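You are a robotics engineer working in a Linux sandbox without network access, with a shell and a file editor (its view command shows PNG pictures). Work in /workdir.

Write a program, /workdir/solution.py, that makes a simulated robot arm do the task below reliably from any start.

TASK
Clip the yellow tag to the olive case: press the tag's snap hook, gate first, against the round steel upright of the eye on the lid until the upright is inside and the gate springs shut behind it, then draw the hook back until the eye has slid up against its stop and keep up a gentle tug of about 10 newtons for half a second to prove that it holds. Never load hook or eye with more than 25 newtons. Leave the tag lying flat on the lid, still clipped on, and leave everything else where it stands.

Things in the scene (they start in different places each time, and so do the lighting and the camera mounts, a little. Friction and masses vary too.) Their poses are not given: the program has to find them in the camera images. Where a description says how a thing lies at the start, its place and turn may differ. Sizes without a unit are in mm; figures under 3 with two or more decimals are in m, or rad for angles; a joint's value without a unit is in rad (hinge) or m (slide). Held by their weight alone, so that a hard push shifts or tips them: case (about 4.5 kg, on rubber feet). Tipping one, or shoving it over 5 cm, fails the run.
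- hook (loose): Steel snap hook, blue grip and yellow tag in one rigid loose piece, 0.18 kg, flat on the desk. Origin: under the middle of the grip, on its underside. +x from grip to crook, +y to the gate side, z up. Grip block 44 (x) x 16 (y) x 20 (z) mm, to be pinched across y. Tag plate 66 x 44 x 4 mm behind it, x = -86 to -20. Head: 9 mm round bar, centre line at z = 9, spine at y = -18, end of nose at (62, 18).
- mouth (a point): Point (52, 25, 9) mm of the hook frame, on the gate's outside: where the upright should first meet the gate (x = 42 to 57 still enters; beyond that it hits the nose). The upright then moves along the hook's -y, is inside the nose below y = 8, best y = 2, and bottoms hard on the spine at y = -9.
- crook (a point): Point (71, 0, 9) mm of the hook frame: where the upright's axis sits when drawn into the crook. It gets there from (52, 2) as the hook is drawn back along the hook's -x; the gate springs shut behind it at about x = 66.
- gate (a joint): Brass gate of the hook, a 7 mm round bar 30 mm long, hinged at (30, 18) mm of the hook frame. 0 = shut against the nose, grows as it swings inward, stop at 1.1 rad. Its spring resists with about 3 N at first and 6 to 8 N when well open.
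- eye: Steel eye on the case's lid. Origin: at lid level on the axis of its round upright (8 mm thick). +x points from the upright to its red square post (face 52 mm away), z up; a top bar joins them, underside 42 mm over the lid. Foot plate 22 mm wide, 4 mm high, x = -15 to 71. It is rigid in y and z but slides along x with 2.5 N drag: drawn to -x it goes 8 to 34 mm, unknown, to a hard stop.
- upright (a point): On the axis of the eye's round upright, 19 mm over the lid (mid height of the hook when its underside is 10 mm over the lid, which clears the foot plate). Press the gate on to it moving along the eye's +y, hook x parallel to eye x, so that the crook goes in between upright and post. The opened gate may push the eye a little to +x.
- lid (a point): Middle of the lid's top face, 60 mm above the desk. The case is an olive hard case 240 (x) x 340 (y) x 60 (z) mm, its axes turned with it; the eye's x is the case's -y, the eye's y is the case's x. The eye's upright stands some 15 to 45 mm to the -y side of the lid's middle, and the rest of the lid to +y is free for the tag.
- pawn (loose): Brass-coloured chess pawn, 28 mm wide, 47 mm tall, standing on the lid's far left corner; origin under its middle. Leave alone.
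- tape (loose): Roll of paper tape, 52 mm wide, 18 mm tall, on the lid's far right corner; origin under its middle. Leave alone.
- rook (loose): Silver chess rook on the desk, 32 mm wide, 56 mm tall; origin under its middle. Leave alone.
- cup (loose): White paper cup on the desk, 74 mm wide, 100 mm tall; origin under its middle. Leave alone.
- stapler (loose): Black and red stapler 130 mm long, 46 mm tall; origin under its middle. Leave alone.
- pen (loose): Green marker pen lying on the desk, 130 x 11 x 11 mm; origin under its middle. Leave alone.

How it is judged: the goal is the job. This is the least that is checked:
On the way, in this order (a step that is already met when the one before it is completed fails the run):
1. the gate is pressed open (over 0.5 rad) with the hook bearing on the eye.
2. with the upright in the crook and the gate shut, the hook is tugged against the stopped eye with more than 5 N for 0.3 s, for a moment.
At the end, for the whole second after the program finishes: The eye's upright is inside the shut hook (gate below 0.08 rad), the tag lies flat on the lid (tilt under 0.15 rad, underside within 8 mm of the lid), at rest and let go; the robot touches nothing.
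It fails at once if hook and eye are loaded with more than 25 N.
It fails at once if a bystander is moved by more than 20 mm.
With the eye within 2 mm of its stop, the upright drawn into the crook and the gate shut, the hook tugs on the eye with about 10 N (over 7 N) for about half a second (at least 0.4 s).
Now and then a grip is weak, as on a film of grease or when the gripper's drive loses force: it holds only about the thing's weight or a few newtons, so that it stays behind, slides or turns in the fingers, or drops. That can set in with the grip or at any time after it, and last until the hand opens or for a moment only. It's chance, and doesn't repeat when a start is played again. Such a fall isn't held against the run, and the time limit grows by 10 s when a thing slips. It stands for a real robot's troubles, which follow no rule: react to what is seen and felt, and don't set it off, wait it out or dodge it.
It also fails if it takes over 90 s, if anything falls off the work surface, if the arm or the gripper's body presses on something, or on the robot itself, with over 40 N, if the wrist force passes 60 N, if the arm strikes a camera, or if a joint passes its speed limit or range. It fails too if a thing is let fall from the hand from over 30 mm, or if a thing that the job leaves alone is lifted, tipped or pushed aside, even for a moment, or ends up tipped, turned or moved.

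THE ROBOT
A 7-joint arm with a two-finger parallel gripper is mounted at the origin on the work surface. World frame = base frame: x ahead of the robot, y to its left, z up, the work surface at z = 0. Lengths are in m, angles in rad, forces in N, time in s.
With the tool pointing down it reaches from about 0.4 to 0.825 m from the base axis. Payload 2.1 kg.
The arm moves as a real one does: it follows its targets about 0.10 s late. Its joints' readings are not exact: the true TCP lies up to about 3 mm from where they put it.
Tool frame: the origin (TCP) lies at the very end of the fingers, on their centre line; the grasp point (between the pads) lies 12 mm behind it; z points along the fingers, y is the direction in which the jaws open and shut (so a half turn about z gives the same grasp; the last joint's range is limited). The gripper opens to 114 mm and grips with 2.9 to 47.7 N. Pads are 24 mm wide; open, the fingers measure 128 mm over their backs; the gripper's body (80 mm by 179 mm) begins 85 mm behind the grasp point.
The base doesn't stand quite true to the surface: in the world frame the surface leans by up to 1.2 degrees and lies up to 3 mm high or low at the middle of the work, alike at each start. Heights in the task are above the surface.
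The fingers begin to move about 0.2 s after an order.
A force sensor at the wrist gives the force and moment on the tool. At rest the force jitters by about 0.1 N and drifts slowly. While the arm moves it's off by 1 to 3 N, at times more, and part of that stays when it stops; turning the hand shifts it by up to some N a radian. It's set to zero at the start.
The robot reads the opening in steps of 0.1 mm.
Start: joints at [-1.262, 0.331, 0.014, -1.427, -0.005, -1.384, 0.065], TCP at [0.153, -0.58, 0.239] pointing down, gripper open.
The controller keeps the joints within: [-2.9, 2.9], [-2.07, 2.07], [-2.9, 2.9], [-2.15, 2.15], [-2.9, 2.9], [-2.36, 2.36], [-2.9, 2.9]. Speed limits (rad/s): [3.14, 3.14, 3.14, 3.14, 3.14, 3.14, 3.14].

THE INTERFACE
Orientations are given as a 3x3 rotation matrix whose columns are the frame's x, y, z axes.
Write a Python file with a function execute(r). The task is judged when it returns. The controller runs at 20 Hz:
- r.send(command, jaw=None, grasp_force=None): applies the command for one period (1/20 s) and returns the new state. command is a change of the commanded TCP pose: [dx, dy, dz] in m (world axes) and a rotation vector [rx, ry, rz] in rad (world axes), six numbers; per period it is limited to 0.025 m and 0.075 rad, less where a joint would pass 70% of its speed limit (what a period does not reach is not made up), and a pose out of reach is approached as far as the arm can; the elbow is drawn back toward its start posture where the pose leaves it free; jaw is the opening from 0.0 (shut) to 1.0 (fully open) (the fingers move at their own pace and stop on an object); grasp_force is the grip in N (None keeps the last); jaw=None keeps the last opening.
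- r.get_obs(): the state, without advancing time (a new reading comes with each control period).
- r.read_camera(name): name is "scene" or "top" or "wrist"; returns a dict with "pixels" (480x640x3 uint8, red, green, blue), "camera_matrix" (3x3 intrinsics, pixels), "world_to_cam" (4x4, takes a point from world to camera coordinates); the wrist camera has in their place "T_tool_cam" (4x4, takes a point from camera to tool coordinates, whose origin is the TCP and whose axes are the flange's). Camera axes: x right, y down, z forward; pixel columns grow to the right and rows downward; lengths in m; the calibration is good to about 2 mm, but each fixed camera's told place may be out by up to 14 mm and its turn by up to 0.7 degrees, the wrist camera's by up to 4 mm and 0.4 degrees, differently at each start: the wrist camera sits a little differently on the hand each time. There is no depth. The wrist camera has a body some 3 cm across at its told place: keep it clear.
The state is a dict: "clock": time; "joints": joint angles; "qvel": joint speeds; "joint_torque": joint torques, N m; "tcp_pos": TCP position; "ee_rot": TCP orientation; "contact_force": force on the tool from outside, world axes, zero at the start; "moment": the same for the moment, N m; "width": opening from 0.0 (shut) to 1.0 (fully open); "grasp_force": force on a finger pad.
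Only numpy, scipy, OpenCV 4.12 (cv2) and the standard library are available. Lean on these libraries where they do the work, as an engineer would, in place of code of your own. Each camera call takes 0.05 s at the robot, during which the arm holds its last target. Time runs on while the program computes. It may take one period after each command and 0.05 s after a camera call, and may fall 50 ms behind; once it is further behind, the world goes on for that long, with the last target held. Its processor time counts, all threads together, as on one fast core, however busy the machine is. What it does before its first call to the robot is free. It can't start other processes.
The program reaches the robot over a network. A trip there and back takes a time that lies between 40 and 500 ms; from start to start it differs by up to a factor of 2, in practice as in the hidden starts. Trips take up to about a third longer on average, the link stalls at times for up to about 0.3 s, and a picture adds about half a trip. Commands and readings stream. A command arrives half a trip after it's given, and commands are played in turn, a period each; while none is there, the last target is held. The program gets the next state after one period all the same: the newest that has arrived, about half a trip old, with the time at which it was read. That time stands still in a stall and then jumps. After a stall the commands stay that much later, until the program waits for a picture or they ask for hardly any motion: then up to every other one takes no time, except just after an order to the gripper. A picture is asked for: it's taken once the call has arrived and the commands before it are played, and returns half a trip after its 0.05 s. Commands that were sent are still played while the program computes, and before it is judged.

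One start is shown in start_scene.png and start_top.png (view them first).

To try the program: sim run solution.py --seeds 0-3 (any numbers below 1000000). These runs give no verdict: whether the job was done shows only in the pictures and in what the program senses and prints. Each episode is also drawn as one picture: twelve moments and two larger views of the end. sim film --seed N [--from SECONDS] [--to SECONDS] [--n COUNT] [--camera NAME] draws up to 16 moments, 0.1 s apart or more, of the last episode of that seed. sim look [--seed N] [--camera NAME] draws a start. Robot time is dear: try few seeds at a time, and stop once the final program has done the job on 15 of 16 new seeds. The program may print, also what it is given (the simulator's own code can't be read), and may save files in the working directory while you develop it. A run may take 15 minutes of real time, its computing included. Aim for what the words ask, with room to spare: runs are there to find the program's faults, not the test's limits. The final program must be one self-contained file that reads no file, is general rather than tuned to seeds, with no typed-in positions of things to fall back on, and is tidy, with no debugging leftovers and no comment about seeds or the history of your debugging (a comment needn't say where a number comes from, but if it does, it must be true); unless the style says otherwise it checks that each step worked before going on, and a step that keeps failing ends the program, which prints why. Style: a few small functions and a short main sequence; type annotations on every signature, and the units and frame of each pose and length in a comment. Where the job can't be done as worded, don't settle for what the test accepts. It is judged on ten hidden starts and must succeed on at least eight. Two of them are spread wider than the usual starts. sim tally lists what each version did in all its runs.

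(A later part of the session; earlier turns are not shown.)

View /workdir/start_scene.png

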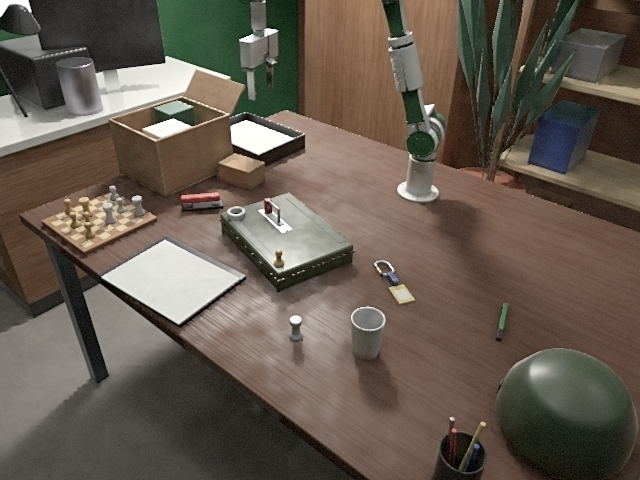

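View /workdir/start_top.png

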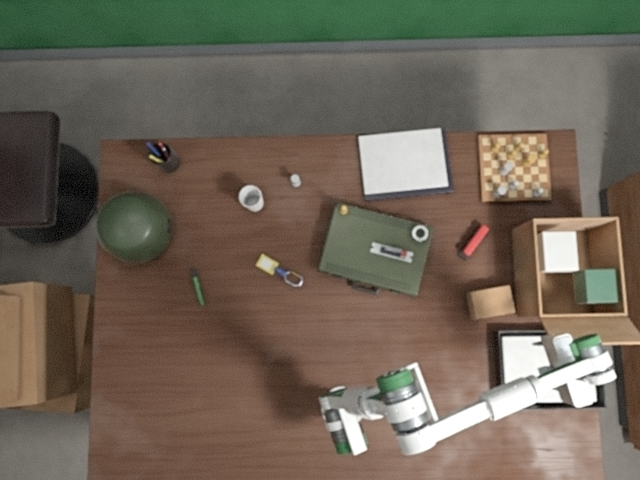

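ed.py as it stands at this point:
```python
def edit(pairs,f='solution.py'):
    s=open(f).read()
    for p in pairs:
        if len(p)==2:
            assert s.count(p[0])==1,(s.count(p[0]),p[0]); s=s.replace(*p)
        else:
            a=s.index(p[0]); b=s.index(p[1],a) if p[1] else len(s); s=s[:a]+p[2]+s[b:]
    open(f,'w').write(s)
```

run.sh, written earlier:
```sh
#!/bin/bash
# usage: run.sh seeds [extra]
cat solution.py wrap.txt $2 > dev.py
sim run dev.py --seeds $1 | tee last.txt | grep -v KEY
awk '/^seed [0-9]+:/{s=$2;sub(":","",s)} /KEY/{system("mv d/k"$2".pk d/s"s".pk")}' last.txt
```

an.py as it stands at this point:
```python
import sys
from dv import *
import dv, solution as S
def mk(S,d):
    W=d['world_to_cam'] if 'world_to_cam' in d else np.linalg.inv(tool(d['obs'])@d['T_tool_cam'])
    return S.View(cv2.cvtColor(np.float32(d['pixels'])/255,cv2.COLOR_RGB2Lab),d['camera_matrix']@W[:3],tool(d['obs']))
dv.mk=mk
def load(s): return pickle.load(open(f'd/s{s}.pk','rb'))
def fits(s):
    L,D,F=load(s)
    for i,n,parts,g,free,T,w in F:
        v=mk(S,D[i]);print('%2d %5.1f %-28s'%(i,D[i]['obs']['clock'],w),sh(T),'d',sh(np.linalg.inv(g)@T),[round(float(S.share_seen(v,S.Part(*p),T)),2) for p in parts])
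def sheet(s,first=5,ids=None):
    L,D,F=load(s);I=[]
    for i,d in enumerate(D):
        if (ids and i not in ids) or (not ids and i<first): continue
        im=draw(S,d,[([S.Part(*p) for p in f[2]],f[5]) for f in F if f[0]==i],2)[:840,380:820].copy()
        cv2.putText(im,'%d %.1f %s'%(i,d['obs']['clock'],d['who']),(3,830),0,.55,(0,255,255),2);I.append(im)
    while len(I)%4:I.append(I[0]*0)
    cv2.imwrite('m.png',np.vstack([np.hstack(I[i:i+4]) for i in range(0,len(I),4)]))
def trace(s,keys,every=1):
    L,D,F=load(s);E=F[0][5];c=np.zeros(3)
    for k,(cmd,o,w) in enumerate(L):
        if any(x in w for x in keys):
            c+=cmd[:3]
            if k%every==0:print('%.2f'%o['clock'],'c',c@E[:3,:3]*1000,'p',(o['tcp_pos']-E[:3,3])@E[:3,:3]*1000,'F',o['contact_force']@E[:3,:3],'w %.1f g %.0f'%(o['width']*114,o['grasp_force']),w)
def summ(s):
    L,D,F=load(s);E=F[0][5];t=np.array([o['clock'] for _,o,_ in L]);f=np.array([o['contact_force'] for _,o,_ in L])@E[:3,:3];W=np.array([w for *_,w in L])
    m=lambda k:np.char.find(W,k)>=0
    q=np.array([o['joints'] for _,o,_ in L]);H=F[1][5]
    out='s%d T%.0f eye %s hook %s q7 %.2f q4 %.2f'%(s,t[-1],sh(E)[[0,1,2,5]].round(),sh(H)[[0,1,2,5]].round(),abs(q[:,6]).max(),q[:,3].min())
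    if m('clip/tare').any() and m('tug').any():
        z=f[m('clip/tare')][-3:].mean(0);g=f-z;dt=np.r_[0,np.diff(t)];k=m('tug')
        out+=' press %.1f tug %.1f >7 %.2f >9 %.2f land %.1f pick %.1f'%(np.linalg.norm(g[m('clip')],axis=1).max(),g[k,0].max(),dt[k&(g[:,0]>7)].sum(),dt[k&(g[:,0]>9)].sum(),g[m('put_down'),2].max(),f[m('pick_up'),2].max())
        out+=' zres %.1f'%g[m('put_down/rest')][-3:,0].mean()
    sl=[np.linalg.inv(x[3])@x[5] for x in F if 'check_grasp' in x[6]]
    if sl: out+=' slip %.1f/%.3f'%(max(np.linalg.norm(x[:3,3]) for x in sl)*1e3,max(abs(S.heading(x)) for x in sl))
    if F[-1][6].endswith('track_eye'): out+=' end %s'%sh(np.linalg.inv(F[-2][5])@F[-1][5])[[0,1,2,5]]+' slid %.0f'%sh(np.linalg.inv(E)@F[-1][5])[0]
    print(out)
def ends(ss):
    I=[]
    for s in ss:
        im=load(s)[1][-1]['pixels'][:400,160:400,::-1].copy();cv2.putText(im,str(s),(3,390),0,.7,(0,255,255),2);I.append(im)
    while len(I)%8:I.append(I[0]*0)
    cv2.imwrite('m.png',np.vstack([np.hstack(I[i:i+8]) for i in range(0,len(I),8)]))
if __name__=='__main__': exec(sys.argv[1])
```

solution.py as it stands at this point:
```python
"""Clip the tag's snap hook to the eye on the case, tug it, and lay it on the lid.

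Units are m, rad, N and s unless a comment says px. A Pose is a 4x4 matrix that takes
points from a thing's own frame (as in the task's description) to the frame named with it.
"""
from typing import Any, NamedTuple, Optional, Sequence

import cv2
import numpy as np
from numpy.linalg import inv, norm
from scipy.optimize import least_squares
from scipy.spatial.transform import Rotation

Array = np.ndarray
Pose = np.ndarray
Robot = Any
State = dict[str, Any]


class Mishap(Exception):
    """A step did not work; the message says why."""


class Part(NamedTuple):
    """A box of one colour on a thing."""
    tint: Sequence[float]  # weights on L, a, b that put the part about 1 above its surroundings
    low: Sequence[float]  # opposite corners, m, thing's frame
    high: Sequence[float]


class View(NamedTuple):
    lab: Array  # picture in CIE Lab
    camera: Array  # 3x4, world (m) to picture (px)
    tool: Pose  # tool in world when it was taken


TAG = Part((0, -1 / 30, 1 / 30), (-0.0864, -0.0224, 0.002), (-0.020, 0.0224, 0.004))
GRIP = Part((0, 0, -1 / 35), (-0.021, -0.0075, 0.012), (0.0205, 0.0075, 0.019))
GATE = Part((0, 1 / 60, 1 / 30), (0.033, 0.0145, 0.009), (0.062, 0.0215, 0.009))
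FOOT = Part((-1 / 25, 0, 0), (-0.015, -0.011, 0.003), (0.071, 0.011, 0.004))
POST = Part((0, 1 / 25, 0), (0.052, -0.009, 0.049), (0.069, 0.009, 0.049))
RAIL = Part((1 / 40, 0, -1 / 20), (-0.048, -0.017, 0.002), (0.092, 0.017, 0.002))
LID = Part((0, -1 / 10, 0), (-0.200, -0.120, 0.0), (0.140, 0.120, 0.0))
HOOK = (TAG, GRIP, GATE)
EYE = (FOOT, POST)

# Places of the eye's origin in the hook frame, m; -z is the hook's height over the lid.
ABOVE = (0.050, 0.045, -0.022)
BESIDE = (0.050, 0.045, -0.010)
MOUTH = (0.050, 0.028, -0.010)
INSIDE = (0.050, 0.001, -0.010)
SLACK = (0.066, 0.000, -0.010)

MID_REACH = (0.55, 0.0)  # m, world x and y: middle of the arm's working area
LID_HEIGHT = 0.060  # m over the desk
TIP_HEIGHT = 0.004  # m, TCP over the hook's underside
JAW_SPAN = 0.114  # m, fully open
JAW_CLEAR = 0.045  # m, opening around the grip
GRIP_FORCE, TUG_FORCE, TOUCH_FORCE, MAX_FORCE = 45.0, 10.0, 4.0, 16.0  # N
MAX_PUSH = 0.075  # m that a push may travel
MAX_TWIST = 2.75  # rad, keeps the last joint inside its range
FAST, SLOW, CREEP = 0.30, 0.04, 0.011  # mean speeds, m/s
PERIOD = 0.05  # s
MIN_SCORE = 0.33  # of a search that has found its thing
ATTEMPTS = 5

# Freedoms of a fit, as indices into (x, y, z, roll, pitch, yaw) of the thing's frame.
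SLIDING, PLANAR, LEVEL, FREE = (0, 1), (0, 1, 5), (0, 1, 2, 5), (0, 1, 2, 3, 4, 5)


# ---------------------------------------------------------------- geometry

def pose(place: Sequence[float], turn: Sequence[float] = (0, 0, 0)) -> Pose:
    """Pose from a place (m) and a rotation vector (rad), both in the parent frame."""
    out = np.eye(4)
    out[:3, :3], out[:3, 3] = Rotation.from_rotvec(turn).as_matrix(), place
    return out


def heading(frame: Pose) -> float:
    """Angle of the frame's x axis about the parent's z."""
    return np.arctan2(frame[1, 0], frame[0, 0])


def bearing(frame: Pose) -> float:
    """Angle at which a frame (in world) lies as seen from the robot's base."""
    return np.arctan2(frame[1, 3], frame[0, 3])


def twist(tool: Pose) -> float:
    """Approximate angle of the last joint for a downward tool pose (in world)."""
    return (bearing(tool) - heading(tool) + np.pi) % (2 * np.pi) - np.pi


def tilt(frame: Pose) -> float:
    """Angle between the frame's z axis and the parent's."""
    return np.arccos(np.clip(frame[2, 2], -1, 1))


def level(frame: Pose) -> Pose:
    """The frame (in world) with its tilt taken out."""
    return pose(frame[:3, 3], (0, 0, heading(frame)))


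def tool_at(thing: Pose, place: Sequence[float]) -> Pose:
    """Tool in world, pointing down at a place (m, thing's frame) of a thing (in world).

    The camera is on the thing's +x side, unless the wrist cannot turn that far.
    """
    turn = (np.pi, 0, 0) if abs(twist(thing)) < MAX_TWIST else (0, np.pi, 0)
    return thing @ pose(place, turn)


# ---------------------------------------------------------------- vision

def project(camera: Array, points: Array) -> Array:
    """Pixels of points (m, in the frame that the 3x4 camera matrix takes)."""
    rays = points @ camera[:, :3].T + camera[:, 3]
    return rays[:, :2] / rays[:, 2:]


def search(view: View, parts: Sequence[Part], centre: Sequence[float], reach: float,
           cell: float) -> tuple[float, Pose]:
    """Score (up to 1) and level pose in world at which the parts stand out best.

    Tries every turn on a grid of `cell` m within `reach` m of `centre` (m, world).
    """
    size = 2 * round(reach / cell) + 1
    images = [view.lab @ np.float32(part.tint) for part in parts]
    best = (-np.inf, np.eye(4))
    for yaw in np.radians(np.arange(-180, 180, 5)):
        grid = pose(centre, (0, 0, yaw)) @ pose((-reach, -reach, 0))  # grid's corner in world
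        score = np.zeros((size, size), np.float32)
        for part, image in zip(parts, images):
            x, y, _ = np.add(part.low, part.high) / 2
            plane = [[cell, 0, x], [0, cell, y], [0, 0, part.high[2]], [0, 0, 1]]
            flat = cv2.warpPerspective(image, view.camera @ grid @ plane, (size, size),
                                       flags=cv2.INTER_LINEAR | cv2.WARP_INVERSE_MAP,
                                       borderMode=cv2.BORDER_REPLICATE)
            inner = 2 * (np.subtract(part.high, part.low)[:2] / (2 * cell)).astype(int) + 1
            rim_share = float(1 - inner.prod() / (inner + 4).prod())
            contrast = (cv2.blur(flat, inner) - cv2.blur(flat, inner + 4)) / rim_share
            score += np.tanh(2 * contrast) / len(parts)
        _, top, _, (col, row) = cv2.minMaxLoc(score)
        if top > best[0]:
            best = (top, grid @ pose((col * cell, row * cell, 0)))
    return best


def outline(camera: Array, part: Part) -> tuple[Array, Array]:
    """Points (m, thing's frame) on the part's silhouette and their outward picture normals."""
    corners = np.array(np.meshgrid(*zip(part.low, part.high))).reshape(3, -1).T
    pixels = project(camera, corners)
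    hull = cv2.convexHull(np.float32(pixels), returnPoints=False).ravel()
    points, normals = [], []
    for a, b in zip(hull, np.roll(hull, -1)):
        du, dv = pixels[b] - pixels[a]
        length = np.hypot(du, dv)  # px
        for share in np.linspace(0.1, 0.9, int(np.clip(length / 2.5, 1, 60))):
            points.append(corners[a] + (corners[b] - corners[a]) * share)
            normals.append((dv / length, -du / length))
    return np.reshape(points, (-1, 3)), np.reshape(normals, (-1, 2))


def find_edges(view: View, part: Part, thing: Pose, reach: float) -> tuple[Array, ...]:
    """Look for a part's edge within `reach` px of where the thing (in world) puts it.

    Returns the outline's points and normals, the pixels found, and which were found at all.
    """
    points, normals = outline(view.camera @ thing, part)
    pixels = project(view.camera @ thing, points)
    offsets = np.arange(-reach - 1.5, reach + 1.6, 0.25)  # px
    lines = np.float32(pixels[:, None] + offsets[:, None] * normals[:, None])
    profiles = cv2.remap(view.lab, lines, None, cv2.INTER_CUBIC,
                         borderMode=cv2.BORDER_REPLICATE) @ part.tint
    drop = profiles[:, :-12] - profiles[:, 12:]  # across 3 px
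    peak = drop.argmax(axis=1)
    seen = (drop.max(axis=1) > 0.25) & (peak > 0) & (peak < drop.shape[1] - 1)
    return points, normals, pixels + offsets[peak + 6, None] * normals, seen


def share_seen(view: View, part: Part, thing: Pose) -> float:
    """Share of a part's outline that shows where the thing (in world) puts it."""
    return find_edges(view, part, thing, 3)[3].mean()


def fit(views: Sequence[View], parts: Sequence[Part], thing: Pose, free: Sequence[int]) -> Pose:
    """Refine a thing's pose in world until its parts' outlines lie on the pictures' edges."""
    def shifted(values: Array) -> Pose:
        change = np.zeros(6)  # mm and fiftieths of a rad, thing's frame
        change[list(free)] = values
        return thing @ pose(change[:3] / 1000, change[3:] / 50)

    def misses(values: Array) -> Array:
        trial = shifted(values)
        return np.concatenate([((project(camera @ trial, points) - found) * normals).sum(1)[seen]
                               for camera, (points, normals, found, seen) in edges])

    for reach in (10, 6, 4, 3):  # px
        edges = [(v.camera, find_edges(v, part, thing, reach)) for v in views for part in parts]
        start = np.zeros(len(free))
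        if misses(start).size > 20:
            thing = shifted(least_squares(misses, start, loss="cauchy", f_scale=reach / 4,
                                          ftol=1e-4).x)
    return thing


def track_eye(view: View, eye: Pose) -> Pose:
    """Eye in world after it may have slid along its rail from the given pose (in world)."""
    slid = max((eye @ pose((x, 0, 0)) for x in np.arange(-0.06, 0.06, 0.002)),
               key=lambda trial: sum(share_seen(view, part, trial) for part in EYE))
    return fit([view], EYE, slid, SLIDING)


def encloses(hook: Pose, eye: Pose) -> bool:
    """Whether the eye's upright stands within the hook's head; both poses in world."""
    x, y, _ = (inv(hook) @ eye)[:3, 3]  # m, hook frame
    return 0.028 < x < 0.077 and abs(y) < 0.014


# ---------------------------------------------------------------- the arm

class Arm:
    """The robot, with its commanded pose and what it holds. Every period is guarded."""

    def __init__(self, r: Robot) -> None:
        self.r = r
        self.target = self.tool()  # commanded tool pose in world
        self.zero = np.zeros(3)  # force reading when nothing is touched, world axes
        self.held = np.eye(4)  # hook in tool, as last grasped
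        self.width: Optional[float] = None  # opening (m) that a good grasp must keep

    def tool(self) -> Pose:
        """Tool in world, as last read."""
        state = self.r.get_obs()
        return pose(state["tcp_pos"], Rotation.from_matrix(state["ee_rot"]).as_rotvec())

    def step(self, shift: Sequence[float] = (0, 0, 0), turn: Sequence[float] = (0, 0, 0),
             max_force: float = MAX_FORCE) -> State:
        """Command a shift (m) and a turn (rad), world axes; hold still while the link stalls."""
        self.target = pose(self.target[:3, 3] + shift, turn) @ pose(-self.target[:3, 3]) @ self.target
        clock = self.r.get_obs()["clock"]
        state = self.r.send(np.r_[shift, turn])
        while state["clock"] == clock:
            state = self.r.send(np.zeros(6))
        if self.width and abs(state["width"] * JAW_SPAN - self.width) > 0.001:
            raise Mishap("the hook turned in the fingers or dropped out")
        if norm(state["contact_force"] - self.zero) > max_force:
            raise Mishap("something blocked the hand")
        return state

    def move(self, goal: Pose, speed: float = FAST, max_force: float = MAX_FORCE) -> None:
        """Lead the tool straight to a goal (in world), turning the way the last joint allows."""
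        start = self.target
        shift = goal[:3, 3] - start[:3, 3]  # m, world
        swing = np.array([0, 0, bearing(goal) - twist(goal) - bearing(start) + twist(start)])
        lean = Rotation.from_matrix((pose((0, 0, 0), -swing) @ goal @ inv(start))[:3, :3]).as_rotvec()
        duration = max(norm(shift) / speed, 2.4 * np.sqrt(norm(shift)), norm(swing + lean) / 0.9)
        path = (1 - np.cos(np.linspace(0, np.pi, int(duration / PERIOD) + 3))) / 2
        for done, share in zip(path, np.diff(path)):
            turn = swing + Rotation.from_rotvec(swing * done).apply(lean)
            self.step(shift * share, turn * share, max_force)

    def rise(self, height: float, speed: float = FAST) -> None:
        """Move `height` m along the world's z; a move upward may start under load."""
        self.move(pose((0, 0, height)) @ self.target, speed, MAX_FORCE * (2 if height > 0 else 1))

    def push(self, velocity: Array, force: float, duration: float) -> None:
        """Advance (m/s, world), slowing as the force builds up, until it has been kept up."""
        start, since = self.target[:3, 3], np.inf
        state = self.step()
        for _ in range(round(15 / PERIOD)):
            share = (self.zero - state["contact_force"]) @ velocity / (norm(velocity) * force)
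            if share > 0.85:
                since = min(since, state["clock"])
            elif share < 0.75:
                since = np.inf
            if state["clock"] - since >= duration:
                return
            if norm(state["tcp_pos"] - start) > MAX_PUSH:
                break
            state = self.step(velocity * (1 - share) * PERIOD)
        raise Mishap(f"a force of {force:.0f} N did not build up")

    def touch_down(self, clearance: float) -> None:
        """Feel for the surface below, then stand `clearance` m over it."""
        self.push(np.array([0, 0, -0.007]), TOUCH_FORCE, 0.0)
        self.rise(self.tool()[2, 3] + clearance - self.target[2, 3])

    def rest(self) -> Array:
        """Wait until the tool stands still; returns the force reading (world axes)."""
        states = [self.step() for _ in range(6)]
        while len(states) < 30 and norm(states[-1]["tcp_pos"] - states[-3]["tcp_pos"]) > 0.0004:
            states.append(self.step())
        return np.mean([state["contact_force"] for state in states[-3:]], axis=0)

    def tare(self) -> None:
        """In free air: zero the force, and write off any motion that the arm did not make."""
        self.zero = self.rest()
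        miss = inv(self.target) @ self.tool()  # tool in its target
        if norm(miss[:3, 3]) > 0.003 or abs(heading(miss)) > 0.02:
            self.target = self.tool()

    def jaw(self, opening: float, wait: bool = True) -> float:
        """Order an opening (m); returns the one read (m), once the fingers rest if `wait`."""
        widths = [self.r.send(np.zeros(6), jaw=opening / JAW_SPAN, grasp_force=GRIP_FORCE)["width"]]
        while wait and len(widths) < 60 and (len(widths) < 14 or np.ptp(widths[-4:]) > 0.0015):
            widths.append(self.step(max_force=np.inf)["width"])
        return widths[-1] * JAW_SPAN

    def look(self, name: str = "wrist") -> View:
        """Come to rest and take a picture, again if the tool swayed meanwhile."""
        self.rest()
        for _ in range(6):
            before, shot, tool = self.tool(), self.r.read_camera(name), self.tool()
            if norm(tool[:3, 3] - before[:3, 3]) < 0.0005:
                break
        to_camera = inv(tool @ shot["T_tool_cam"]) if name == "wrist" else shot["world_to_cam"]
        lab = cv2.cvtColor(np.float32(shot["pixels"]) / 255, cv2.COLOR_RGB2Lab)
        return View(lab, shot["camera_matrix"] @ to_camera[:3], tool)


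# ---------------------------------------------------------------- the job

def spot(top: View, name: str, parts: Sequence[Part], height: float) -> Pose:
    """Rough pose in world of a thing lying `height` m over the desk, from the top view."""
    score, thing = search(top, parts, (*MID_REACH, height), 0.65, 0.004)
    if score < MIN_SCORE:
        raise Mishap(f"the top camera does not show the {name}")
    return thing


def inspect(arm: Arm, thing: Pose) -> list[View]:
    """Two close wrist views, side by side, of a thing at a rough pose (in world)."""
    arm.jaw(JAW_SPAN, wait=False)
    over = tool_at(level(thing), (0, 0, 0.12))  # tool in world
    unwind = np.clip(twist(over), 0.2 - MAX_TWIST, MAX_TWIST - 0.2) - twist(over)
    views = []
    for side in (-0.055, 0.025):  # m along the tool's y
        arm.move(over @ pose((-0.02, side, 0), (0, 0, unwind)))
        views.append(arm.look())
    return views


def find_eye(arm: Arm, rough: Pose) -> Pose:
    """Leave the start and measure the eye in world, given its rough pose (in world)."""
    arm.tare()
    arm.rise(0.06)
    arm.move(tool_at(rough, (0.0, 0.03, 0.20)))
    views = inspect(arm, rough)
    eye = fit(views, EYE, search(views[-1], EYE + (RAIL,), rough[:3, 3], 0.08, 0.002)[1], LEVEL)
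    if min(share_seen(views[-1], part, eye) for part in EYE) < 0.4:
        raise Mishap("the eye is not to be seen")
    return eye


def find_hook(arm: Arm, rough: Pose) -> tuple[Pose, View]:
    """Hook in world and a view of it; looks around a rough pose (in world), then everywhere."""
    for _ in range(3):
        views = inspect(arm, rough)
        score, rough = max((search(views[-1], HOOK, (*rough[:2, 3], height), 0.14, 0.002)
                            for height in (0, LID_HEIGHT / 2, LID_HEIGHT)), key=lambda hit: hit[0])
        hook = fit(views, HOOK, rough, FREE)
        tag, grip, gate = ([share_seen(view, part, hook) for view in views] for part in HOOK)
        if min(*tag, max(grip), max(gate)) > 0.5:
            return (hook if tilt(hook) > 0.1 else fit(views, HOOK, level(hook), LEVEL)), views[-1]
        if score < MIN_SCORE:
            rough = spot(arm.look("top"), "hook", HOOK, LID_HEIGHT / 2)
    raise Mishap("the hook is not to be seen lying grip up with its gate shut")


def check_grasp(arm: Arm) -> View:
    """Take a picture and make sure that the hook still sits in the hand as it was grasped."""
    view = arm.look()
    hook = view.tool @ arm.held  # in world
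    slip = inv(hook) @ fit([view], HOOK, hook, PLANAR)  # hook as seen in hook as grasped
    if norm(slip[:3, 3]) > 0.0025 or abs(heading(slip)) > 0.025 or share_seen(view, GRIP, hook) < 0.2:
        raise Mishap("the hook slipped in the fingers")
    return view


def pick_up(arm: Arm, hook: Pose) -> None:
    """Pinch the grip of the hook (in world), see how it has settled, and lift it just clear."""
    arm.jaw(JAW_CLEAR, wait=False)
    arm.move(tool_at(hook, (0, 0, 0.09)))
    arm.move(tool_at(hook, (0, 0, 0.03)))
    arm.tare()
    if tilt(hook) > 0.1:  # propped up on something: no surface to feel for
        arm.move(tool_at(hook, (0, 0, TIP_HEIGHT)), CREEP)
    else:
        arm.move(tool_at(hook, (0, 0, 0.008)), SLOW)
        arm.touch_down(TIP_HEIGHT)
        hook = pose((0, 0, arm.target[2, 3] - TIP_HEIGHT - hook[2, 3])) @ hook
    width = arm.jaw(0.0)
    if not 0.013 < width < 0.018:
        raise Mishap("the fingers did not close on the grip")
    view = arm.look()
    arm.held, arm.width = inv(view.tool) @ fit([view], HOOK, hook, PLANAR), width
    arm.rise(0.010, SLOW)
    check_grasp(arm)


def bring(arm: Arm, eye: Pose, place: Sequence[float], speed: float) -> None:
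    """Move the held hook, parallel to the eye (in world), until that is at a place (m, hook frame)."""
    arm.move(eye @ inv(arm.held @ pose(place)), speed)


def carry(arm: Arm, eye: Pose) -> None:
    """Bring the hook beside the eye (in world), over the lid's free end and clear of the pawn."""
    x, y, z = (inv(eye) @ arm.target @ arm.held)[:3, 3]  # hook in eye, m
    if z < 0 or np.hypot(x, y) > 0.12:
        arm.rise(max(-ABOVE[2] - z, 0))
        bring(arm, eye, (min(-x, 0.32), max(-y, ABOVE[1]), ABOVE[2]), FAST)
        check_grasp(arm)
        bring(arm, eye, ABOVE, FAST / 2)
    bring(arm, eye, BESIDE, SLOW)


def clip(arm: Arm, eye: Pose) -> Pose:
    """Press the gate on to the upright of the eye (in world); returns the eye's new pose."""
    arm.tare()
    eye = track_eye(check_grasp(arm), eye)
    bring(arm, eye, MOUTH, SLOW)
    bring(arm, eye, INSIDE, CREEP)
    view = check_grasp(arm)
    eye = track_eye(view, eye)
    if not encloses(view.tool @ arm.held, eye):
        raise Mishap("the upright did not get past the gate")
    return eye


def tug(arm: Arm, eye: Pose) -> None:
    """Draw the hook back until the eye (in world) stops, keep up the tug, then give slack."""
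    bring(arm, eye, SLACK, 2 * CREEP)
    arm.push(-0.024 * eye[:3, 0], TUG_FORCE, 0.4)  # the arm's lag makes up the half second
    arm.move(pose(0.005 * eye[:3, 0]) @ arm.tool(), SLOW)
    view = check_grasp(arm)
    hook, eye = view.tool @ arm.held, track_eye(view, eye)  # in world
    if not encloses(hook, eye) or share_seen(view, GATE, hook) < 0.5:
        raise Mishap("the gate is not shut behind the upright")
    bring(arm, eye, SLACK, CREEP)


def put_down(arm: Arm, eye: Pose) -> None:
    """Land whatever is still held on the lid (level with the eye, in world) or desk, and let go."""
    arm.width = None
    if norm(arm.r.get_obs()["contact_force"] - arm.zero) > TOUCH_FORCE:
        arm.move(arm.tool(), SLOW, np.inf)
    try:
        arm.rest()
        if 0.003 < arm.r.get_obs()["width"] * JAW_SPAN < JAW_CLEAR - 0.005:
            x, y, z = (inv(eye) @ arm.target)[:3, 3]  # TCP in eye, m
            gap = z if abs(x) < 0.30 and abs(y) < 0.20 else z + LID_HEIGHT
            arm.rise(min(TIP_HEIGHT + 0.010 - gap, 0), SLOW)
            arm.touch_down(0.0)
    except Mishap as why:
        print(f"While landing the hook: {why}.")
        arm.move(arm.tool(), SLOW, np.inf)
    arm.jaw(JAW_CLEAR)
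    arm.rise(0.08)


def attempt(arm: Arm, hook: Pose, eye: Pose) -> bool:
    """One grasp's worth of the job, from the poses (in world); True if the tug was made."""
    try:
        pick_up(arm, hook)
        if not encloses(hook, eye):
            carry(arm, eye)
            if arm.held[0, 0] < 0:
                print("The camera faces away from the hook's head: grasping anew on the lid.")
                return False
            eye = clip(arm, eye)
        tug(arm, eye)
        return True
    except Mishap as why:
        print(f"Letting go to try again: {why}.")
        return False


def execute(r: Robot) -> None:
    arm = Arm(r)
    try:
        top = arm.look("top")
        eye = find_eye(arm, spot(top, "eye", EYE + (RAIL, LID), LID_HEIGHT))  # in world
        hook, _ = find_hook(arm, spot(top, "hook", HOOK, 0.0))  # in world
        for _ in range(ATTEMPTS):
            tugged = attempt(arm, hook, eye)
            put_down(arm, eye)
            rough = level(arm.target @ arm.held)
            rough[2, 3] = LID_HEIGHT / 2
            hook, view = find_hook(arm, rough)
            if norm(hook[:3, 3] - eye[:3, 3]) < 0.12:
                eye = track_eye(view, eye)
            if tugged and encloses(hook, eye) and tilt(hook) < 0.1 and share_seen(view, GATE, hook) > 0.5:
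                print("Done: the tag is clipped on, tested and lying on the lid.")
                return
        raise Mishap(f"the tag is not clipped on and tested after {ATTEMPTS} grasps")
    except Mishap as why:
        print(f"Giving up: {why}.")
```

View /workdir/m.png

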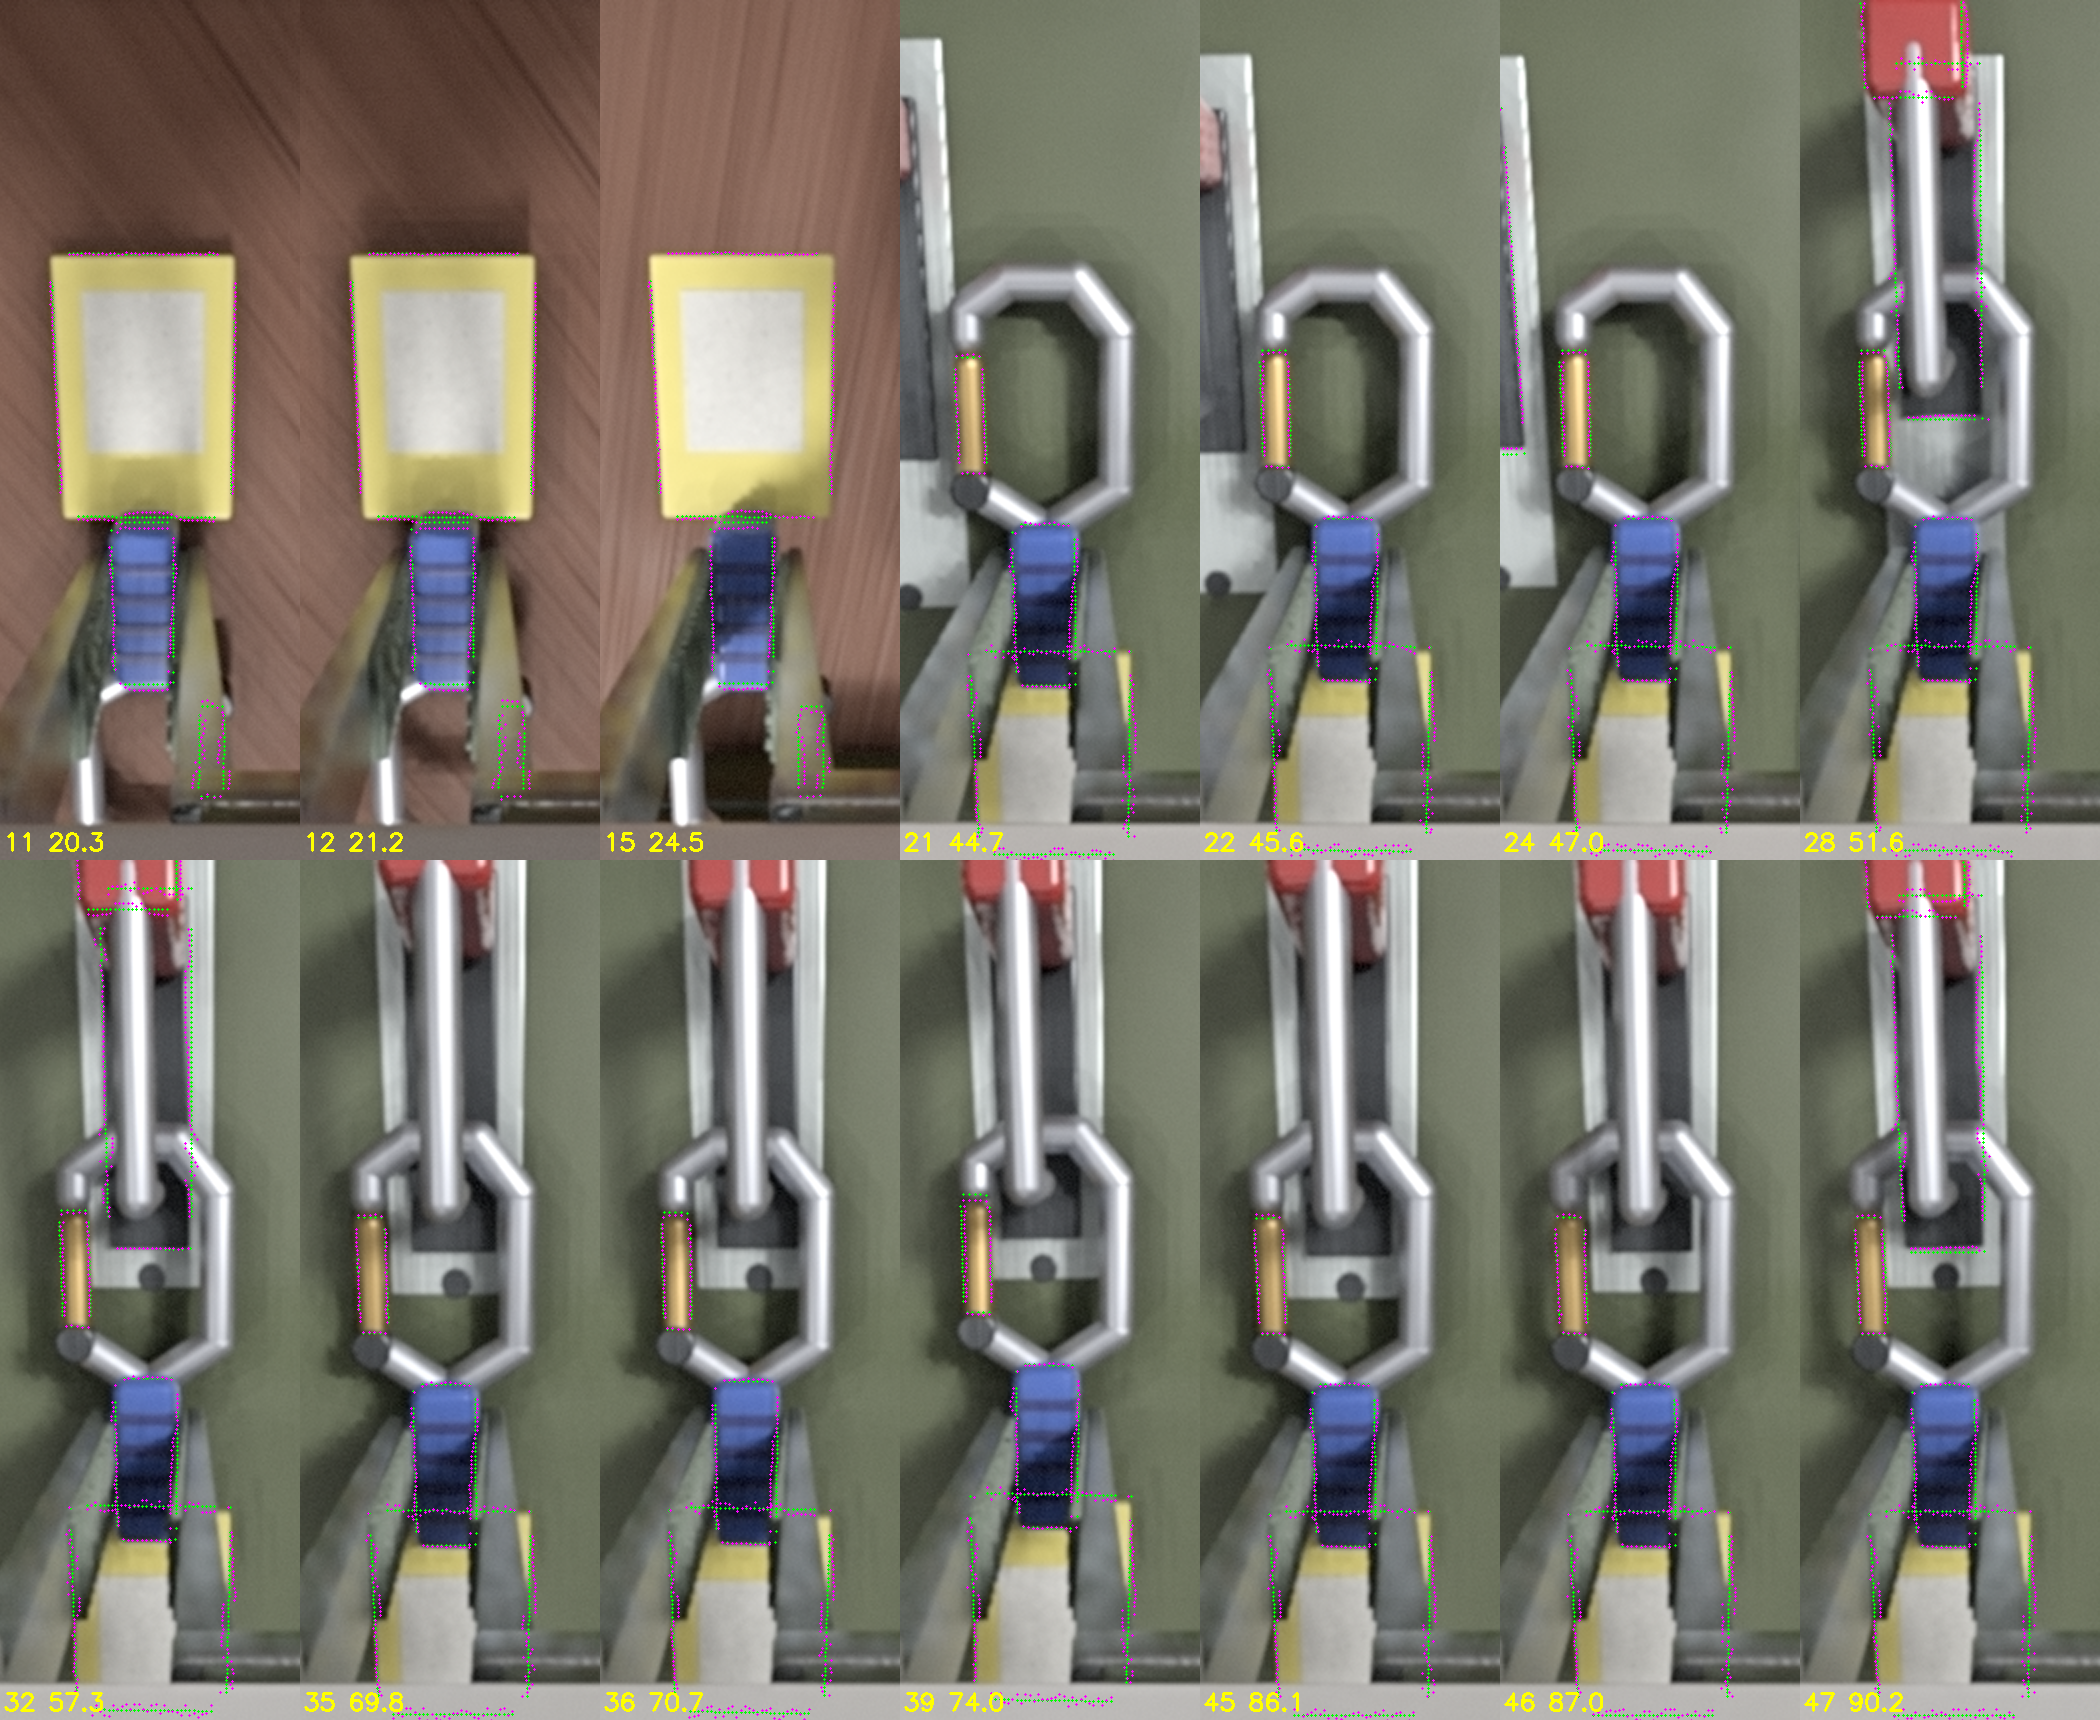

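```bash
cd /workdir; python3 - <<'E'
from ed import edit
edit([
("def tool_at(","# ---------------------------------------------------------------- vision",'''def tool_at(thing: Pose, place: Sequence[float], limit: float = MAX_TWIST) -> Pose:
    """Tool in world, pointing down at a place (m, thing's frame) of a thing (in world).

    The camera is on the thing's +x side, a little askew if the twist would pass its limit,
    and on the other side if that is not enough.
    """
    if abs(twist(thing)) > MAX_TWIST + MAX_SKEW:
        return thing @ pose(place, (0, np.pi, 0))
    skew = twist(thing) - np.clip(twist(thing), -limit, limit)
    return thing @ pose(place, (0, 0, skew)) @ pose((0, 0, 0), (np.pi, 0, 0))


'''),
("FAST, SLOW","MAX_SKEW = 0.30  # rad by which the closing fingers may straighten the hook\nFAST, SLOW"),
("JAW_CLEAR = 0.045","JAW_CLEAR = 0.056"),
("TIP_HEIGHT = 0.004 ","TIP_HEIGHT = 0.0045 "),
("    over = tool_at(level","        views.append",'''    over = tool_at(level(thing), (0, 0, 0.12), MAX_TWIST - 0.25)  # tool in world
    views = []
    for side in (-0.055, 0.025):  # m along the tool's y
        arm.move(over @ pose((-0.02, side, 0)))
'''),
("def track_eye(","def encloses(",'''def track(view: View, parts: Sequence[Part], thing: Pose, free: Sequence[int]) -> Pose:
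    """A thing's pose in world after it may have slid along its own x from the given one."""
    slid = max((thing @ pose((x, 0, 0)) for x in np.arange(-0.06, 0.04, 0.002)),
               key=lambda trial: sum(share_seen(view, part, trial) for part in parts))
    return fit([view], parts, slid, free)


'''),
("def check_grasp(","def bring(",'''def check_grasp(arm: Arm) -> View:
    """Take a picture and make sure that the hook still sits in the hand as it was grasped."""
    view = arm.look()
    hook = view.tool @ arm.held  # in world
    slip = inv(hook) @ track(view, HOOK, hook, PLANAR)  # hook as seen in hook as grasped
    if norm(slip[:3, 3]) > 0.0025 or abs(heading(slip)) > 0.025:
        raise Mishap("the hook slipped in the fingers")
    return view


def pick_up(arm: Arm, hook: Pose) -> None:
    """Pinch the grip of the hook (in world), see how it has settled, and lift it just clear."""
    arm.jaw(JAW_CLEAR, wait=False)
    arm.move(tool_at(hook, (0, 0, 0.09)))
    arm.move(tool_at(hook, (0, 0, 0.025)))
    arm.tare()
    pinch = tool_at(hook, (0, 0, TIP_HEIGHT))  # tool in world
    if tilt(hook) > MAX_TILT:  # propped up on something: no surface to feel for
        arm.move(pinch, CREEP)
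    else:
        arm.move(tool_at(hook, (0, 0, 0.007)), SLOW)
        arm.touch_down(TIP_HEIGHT)
    faces_head = pinch[:3, 0] @ hook[:3, 0] > 0
    arm.held = pose((0, 0, TIP_HEIGHT), (np.pi, 0, 0) if faces_head else (0, np.pi, 0))
    width = arm.jaw(0.0)
    if not 0.013 < width < 0.018:
        raise Mishap("the fingers did not close on the grip")
    view = arm.look()
    arm.held, arm.width = inv(view.tool) @ track(view, HOOK, view.tool @ arm.held, PLANAR), width
    arm.rise(0.010, SLOW)
    check_grasp(arm)


'''),
("eye = track_eye(check_grasp(arm), eye)","eye = track(check_grasp(arm), EYE, eye, SLIDING)"),
("    eye = track_eye(view, eye)\n    if not","    eye = track(view, EYE, eye, SLIDING)\n    if not"),
('''    view = check_grasp(arm)
    hook, eye = view.tool @ arm.held, track_eye(view, eye)  # in world
    if not encloses(hook, eye) or share_seen(view, GATE, hook) < 0.5:
''','''    view = arm.look()
    hook = track(view, HOOK, view.tool @ arm.held, PLANAR)  # in world
    arm.held, eye = inv(view.tool) @ hook, track(view, EYE, eye, SLIDING)
    if not encloses(hook, eye) or share_seen(view, GATE, hook) < 0.5:
'''),
("eye = track_eye(view, eye)","eye = track(view, EYE, eye, SLIDING)"),
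("arm.touch_down(0.0)","arm.touch_down(0.001)"),
("-0.007]), TOUCH","-0.006]), TOUCH"),
("hook if tilt(hook) > 0.1 else","hook if tilt(hook) > MAX_TILT else"),
("tilt(hook) < 0.1","tilt(hook) < MAX_TILT"),
("MIN_SCORE = ","MAX_TILT = 0.1  # rad up to which the hook counts as lying flat\nMIN_SCORE = "),
("for reach in (10, 6, 4, 3)","for reach in (12, 7, 4, 3)"),
])
E
sed -i "s/endswith('track_eye')/endswith('track')/; s/sl=\[np.linalg.inv(x\[3\])@x\[5\] for x in F if 'check_grasp' in x\[6\]\]/sl=slips(D,F)/" an.py
python3 - <<'E'
s=open('/workdir/an.py').read()
s=s.replace("def summ",'''def slips(D,F):
    out=[]
    for f in F:
        h=np.linalg.inv(tool(D[f[0]]['obs']))@f[5]
        if f[6].endswith(('pick_up','pick_up/track')): H=h
        elif 'check_grasp' in f[6]: out.append(np.linalg.inv(H)@h)
    return out
def summ''',1)
open('/workdir/an.py','w').write(s)
E
python3 an.py "
for s in (2,4,7,8):
  L,D,F=load(s)
  for i,n,parts,g,free,T,w in F:
    v=mk(S,D[i])
    if w.endswith('pick_up'):
      t=time.process_time();print(s,[sh(np.linalg.inv(T)@S.track(v,S.HOOK,T@S.pose((dx,dy,0)),S.PLANAR))[[0,1,5]] for dx,dy in ((0,0),(.003,.003),(0,-.003),(0,.005),(.003,-.005))],(time.process_time()-t)/5);H=np.linalg.inv(v.tool)@T
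      print(s,[sh(np.linalg.inv(T)@S.fit([v],S.HOOK,T@S.pose((dx,dy,0)),S.PLANAR))[[0,1,5]] for dx,dy in ((0,0),(.003,.003),(0,-.003),(0,.005),(.003,-.005),(0,.007),(0,-.007))])
    if 'check_grasp' in w:
      h=v.tool@H;print('     ',sh(np.linalg.inv(h)@S.track(v,S.HOOK,h,S.PLANAR))[[0,1,5]],end='')
  print()
"
```

```text
2 [array([0., 0., 0.]), array([ 0.,  0., -0.]), array([-0., -0.,  0.]), array([-54. ,   5.3,  -0.6]), array([-53.9,  -6.2,   0.5])] 0.11526241439999999
2 [array([0., 0., 0.]), array([-0., -0., -0.]), array([-0., -0.,  0.]), array([0., 0., 0.]), array([-0.,  0.,  0.]), array([-0.,  0.,  0.]), array([ -3.7, -14.1, -11.2])]
      [-0.  -0.  -0.1]      [-0.   0.  -0.1]      [-0.1  0.  -0.1]      [-0.1  0.  -0.1]      [-0.1  0.  -0.3]
4 [array([-0., -0., -0.]), array([ 0., -0., -0.]), array([ 0., -0., -0.]), array([-52.6,   5.7,  -0.8]), array([-37.9,  -1.8,  -4.7])] 0.1209972564
4 [array([-0., -0., -0.]), array([-0., -0., -0.]), array([ 0., -0., -0.]), array([ 0., -0., -0.]), array([ 0., -0.,  0.]), array([-0., -0., -0.]), array([ -2. , -16.9, -15.8])]
      [ 0. -0. -0.]      [ 0.3 -0.   0.2]      [ 0.2 -0.   0.1]      [0.2 0.1 0.2]      [ 0.2 -0.1 -0.1]
7 [array([ 0.,  0., -0.]), array([-0.,  0., -0.]), array([-0.,  0., -0.]), array([-54. ,   5.4,  -0.6]), array([-54. ,  -5.7,  -0.2])] 0.10493613819999989
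7 [array([ 0.,  0., -0.]), array([-0., -0.,  0.]), array([-0.,  0., -0.]), array([ 0.,  0., -0.]), array([ 0.,  0., -0.]), array([ 0.,  0., -0.]), array([ 0., -0., -0.])]
      [0. 0. 0.]      [-0.3  0.1  0.1]      [-0.3  0.1 -0. ]      [-0.3  0.1 -0.1]      [-0.2  0.1 -0.1]
8 [array([-0., -0.,  0.]), array([ 0., -0.,  0.]), array([ 0., -0.,  0.]), array([-0.,  0.,  0.]), array([-58. ,  -5.6,  -1.2])] 0.11866984560000002
8 [array([-0., -0.,  0.]), array([ 0., -0.,  0.]), array([ 0., -0.,  0.]), array([-0.,  0.,  0.]), array([-0., -0., -0.]), array([ 0., -0.,  0.]), array([ 0., -0., -0.])]
      [ 0.  0. -0.]      [-0.1 -0.2  0.1]8 [array([0., 0., 0.]), array([-0.,  0., -0.]), array([ 0.,  0., -0.]), array([-54.3,   5.6,  -0.7]), array([-35.5,  -2.2,  -4.1])] 0.11997476000000003
8 [array([0., 0., 0.]), array([-0., -0.,  0.]), array([ 0.,  0., -0.]), array([-0.,  0., -0.]), array([ 0.,  0., -0.]), array([ 0., -0.,  0.]), array([ -1.8, -13.3, -11. ])]
      [ 1.5 -0.5 -0.9]      [ 1.5 -0.5 -0.9]      [ 1.5 -0.5 -0.8]      [ 1.5 -0.5 -0.8]8 [array([ 0.,  0., -0.]), array([ 0., -0.,  0.]), array([ 0., -0.,  0.]), array([-54.5,   5.5,  -0.5]), array([-42.7,  -1.6,  -3.9])] 0.111875957
8 [array([ 0.,  0., -0.]), array([-0.,  0., -0.]), array([ 0., -0.,  0.]), array([0., 0., 0.]), array([ 0., -0.,  0.]), array([ 0.,  0., -0.]), array([ -1.8, -13.4, -11. ])]
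      [ 0.7 -0.3 -1. ]      [ 5.  -0.6 -0.8]8 [array([ 0., -0.,  0.]), array([ 0., -0.,  0.]), array([ 0., -0.,  0.]), array([-54.3,   5.6,  -0.6]), array([-32.4,  -2.4,  -4. ])] 0.11958066200000025
8 [array([ 0., -0.,  0.]), array([ 0., -0.,  0.]), array([ 0., -0.,  0.]), array([ 0., -0.,  0.]), array([ 0., -0.,  0.]), array([-0., -0.,  0.]), array([ -1.9, -13.4, -11. ])]
      [-0.  -0.1 -0.2]      [-0.  -0.1 -0.1]
```

```bash
cd /workdir; python3 - <<'E'
from ed import edit
edit([
("    faces_head =","    width = arm.jaw(0.0)",""),
("    arm.held, arm.width = inv(view.tool) @ track(view, HOOK, view.tool @ arm.held, PLANAR), width\n",
'''    before = inv(view.tool) @ hook  # hook in tool; the fingers have since centred and squared it
    squared = pose((before[0, 3], 0, TIP_HEIGHT), FACING_HEAD if before[0, 0] > 0 else FACING_TAG)
    arm.held, arm.width = inv(view.tool) @ fit([view], HOOK, view.tool @ squared, PLANAR), width
'''),
("    pinch = tool_at(hook, (0, 0, TIP_HEIGHT))  # tool in world\n",""),
("arm.move(pinch, CREEP)","arm.move(tool_at(hook, (0, 0, TIP_HEIGHT)), CREEP)"),
("pose(place, (0, np.pi, 0))","pose(place, FACING_TAG)"),
("pose((0, 0, 0), (np.pi, 0, 0))","pose((0, 0, 0), FACING_HEAD)"),
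("# Freedoms of a fit","# Half turns between tool and hook (rotation vectors), named by the end that the camera is over.\nFACING_HEAD, FACING_TAG = (np.pi, 0, 0), (0, np.pi, 0)\n\n# Freedoms of a fit"),
("    slid = max((thing @","    thing = fit([view], parts, thing, (1,))  # sideways first: the long edges show at any x\n    slid = max((thing @"),
("def put_down(",None,'''def put_down(arm: Arm, eye: Pose) -> Pose:
    """Land what is still held on the lid (that of the eye, in world) or the desk, and let go.

    Returns the rough pose in world at which to look for the hook.
    """
    arm.width = None
    if norm(arm.r.get_obs()["contact_force"] - arm.zero) > TOUCH_FORCE:
        arm.give_way()
    try:
        arm.rest()
        if 0.003 < arm.r.get_obs()["width"] * JAW_SPAN < JAW_CLEAR - 0.005:
            x, y, z = (inv(eye) @ arm.target)[:3, 3]  # TCP in eye, m
            gap = z if abs(x) < 0.30 and abs(y) < 0.20 else z + LID_HEIGHT  # m
            arm.rise(min(TIP_HEIGHT + 0.008 - gap, 0), SLOW)
            arm.touch_down(0.001)
    except Mishap as why:
        print(f"While landing the hook: {why}.")
        arm.give_way()
    arm.jaw(JAW_CLEAR)
    hook = arm.target @ arm.held  # in world
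    arm.rise(0.08)
    return pose((*hook[:2, 3], LID_HEIGHT / 2), (0, 0, heading(hook)))


def attempt(arm: Arm, hook: Pose, eye: Pose) -> bool:
    """As much of the job as one grasp allows, from these poses in world; True if all of it."""
    try:
        pick_up(arm, hook)
        if not encloses(hook, eye):
            carry(arm, eye)
            if arm.held[0, 0] < 0:
                raise Mishap("the only grasp in reach hides the gate from the camera")
            eye = clip(arm, eye)
        tug(arm, eye)
        return True
    except Mishap as why:
        print(f"Putting the hook down to grasp it anew: {why}.")
        return False


def execute(r: Robot) -> None:
    """Do the job, or print why not. All poses here are in world."""
    arm = Arm(r)
    try:
        top = arm.look("top")
        eye = eye_at_start = find_eye(arm, spot(top, "eye", EYE + (RAIL, LID), LID_HEIGHT))
        hook, _ = find_hook(arm, spot(top, "hook", HOOK, 0.0))
        for _ in range(ATTEMPTS):
            tugged = attempt(arm, hook, eye)
            hook, view = find_hook(arm, put_down(arm, eye))
            if norm(hook[:3, 3] - eye[:3, 3]) < 0.13:
                eye = track(view, EYE, eye_at_start, SLIDING)
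            if tugged and encloses(hook, eye) and tilt(hook) < MAX_TILT:
                print("Done: the tag is clipped on, tested and lying flat on the lid.")
                return
        raise Mishap(f"the tag is not clipped on and tested after {ATTEMPTS} grasps")
    except Mishap as why:
        print(f"Giving up: {why}.")
'''),
("    def rest(self)",'''    def give_way(self) -> None:
        """Take the load off a blocked hand by commanding the pose at which it stands."""
        self.move(self.tool(), SLOW, np.inf)

    def rest(self)'''),
])
E
cat > inj1.txt <<'E'
# test fault: the fingers drop the hook part-way through the carry
def _inject(s,w,jaw,gf):
    if 'carry/check_grasp' in w and not hasattr(s,'n'): s.n=0
    if hasattr(s,'n') and 'check_grasp' not in w:
        s.n+=1
        if s.n==WHEN: return 0.2,gf
        if s.n==WHEN+5: return 0.0,gf
    return jaw,gf
E
(cat inj1.txt; echo WHEN=1) > i1.txt; (cat inj1.txt; echo WHEN=13) > i2.txt
./run.sh 8; ./run.sh 9 i1.txt; ./run.sh 10 i2.txt;  python3 an.py "[summ(s) for s in (8,9,10)];ends((8,9,10))"
```

View /workdir/m.png

```text
seed 8: ran (49.93 s, 2.11 s of it while the program computed)
  peaks (forces smoothed over 0.04 s; joint_speed as a share of its limit): {'wrist_N': 10.5, 'joint_speed': 0.5}
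  printed:
    Done: the tag is clipped on, tested and lying flat on the lid.
seed 8 drawn, picture: /workdir/pics/film_13_8.png
1 run
seed 9: ran (59.68 s, 2.59 s of it while the program computed)
  peaks (forces smoothed over 0.04 s; joint_speed as a share of its limit): {'wrist_N': 10.21, 'joint_speed': 0.35}
  printed:
    Putting the hook down to grasp it anew: the hook turned in the fingers or dropped out.
    Done: the tag is clipped on, tested and lying flat on the lid.
seed 9 drawn, picture: /workdir/pics/film_14_9.png
1 run
seed 10: ran (58.55 s, 2.52 s of it while the program computed)
  peaks (forces smoothed over 0.04 s; joint_speed as a share of its limit): {'wrist_N': 10.95, 'joint_speed': 0.43}
  printed:
    Putting the hook down to grasp it anew: the hook turned in the fingers or dropped out.
    Done: the tag is clipped on, tested and lying flat on the lid.
seed 10 drawn, picture: /workdir/pics/film_15_10.png
1 run
s8 T48 eye [ 546. -175.   65.  -81.] hook [ 477.  344.    2. -128.] q7 2.82 q4 -1.96 press 6.4 tug 10.1 >7 0.85 >9 0.65 land 7.3 pick 7.2 zres -0.1 slip 0.3/0.005 end [-31.8  -0.2   0.   -0. ] slid -32
s9 T58 eye [ 559. -177.   60.  -88.] hook [526. 300.   3. -93.] q7 2.41 q4 -1.91 press 6.7 tug 9.7 >7 0.95 >9 0.55 land 6.5 pick 6.8 zres -0.2 slip 0.2/0.002 end [-29.   -0.1   0.    0. ] slid -29
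s10 T56 eye [ 534. -213.   59. -104.] hook [394. 367.  -3. -65.] q7 2.34 q4 -2.14 press 6.4 tug 10.0 >7 1.20 >9 0.65 land 6.5 pick 11.6 zres -0.1 slip 1.9/0.010 end [-25.2  -0.2   0.    0. ] slid -25
```

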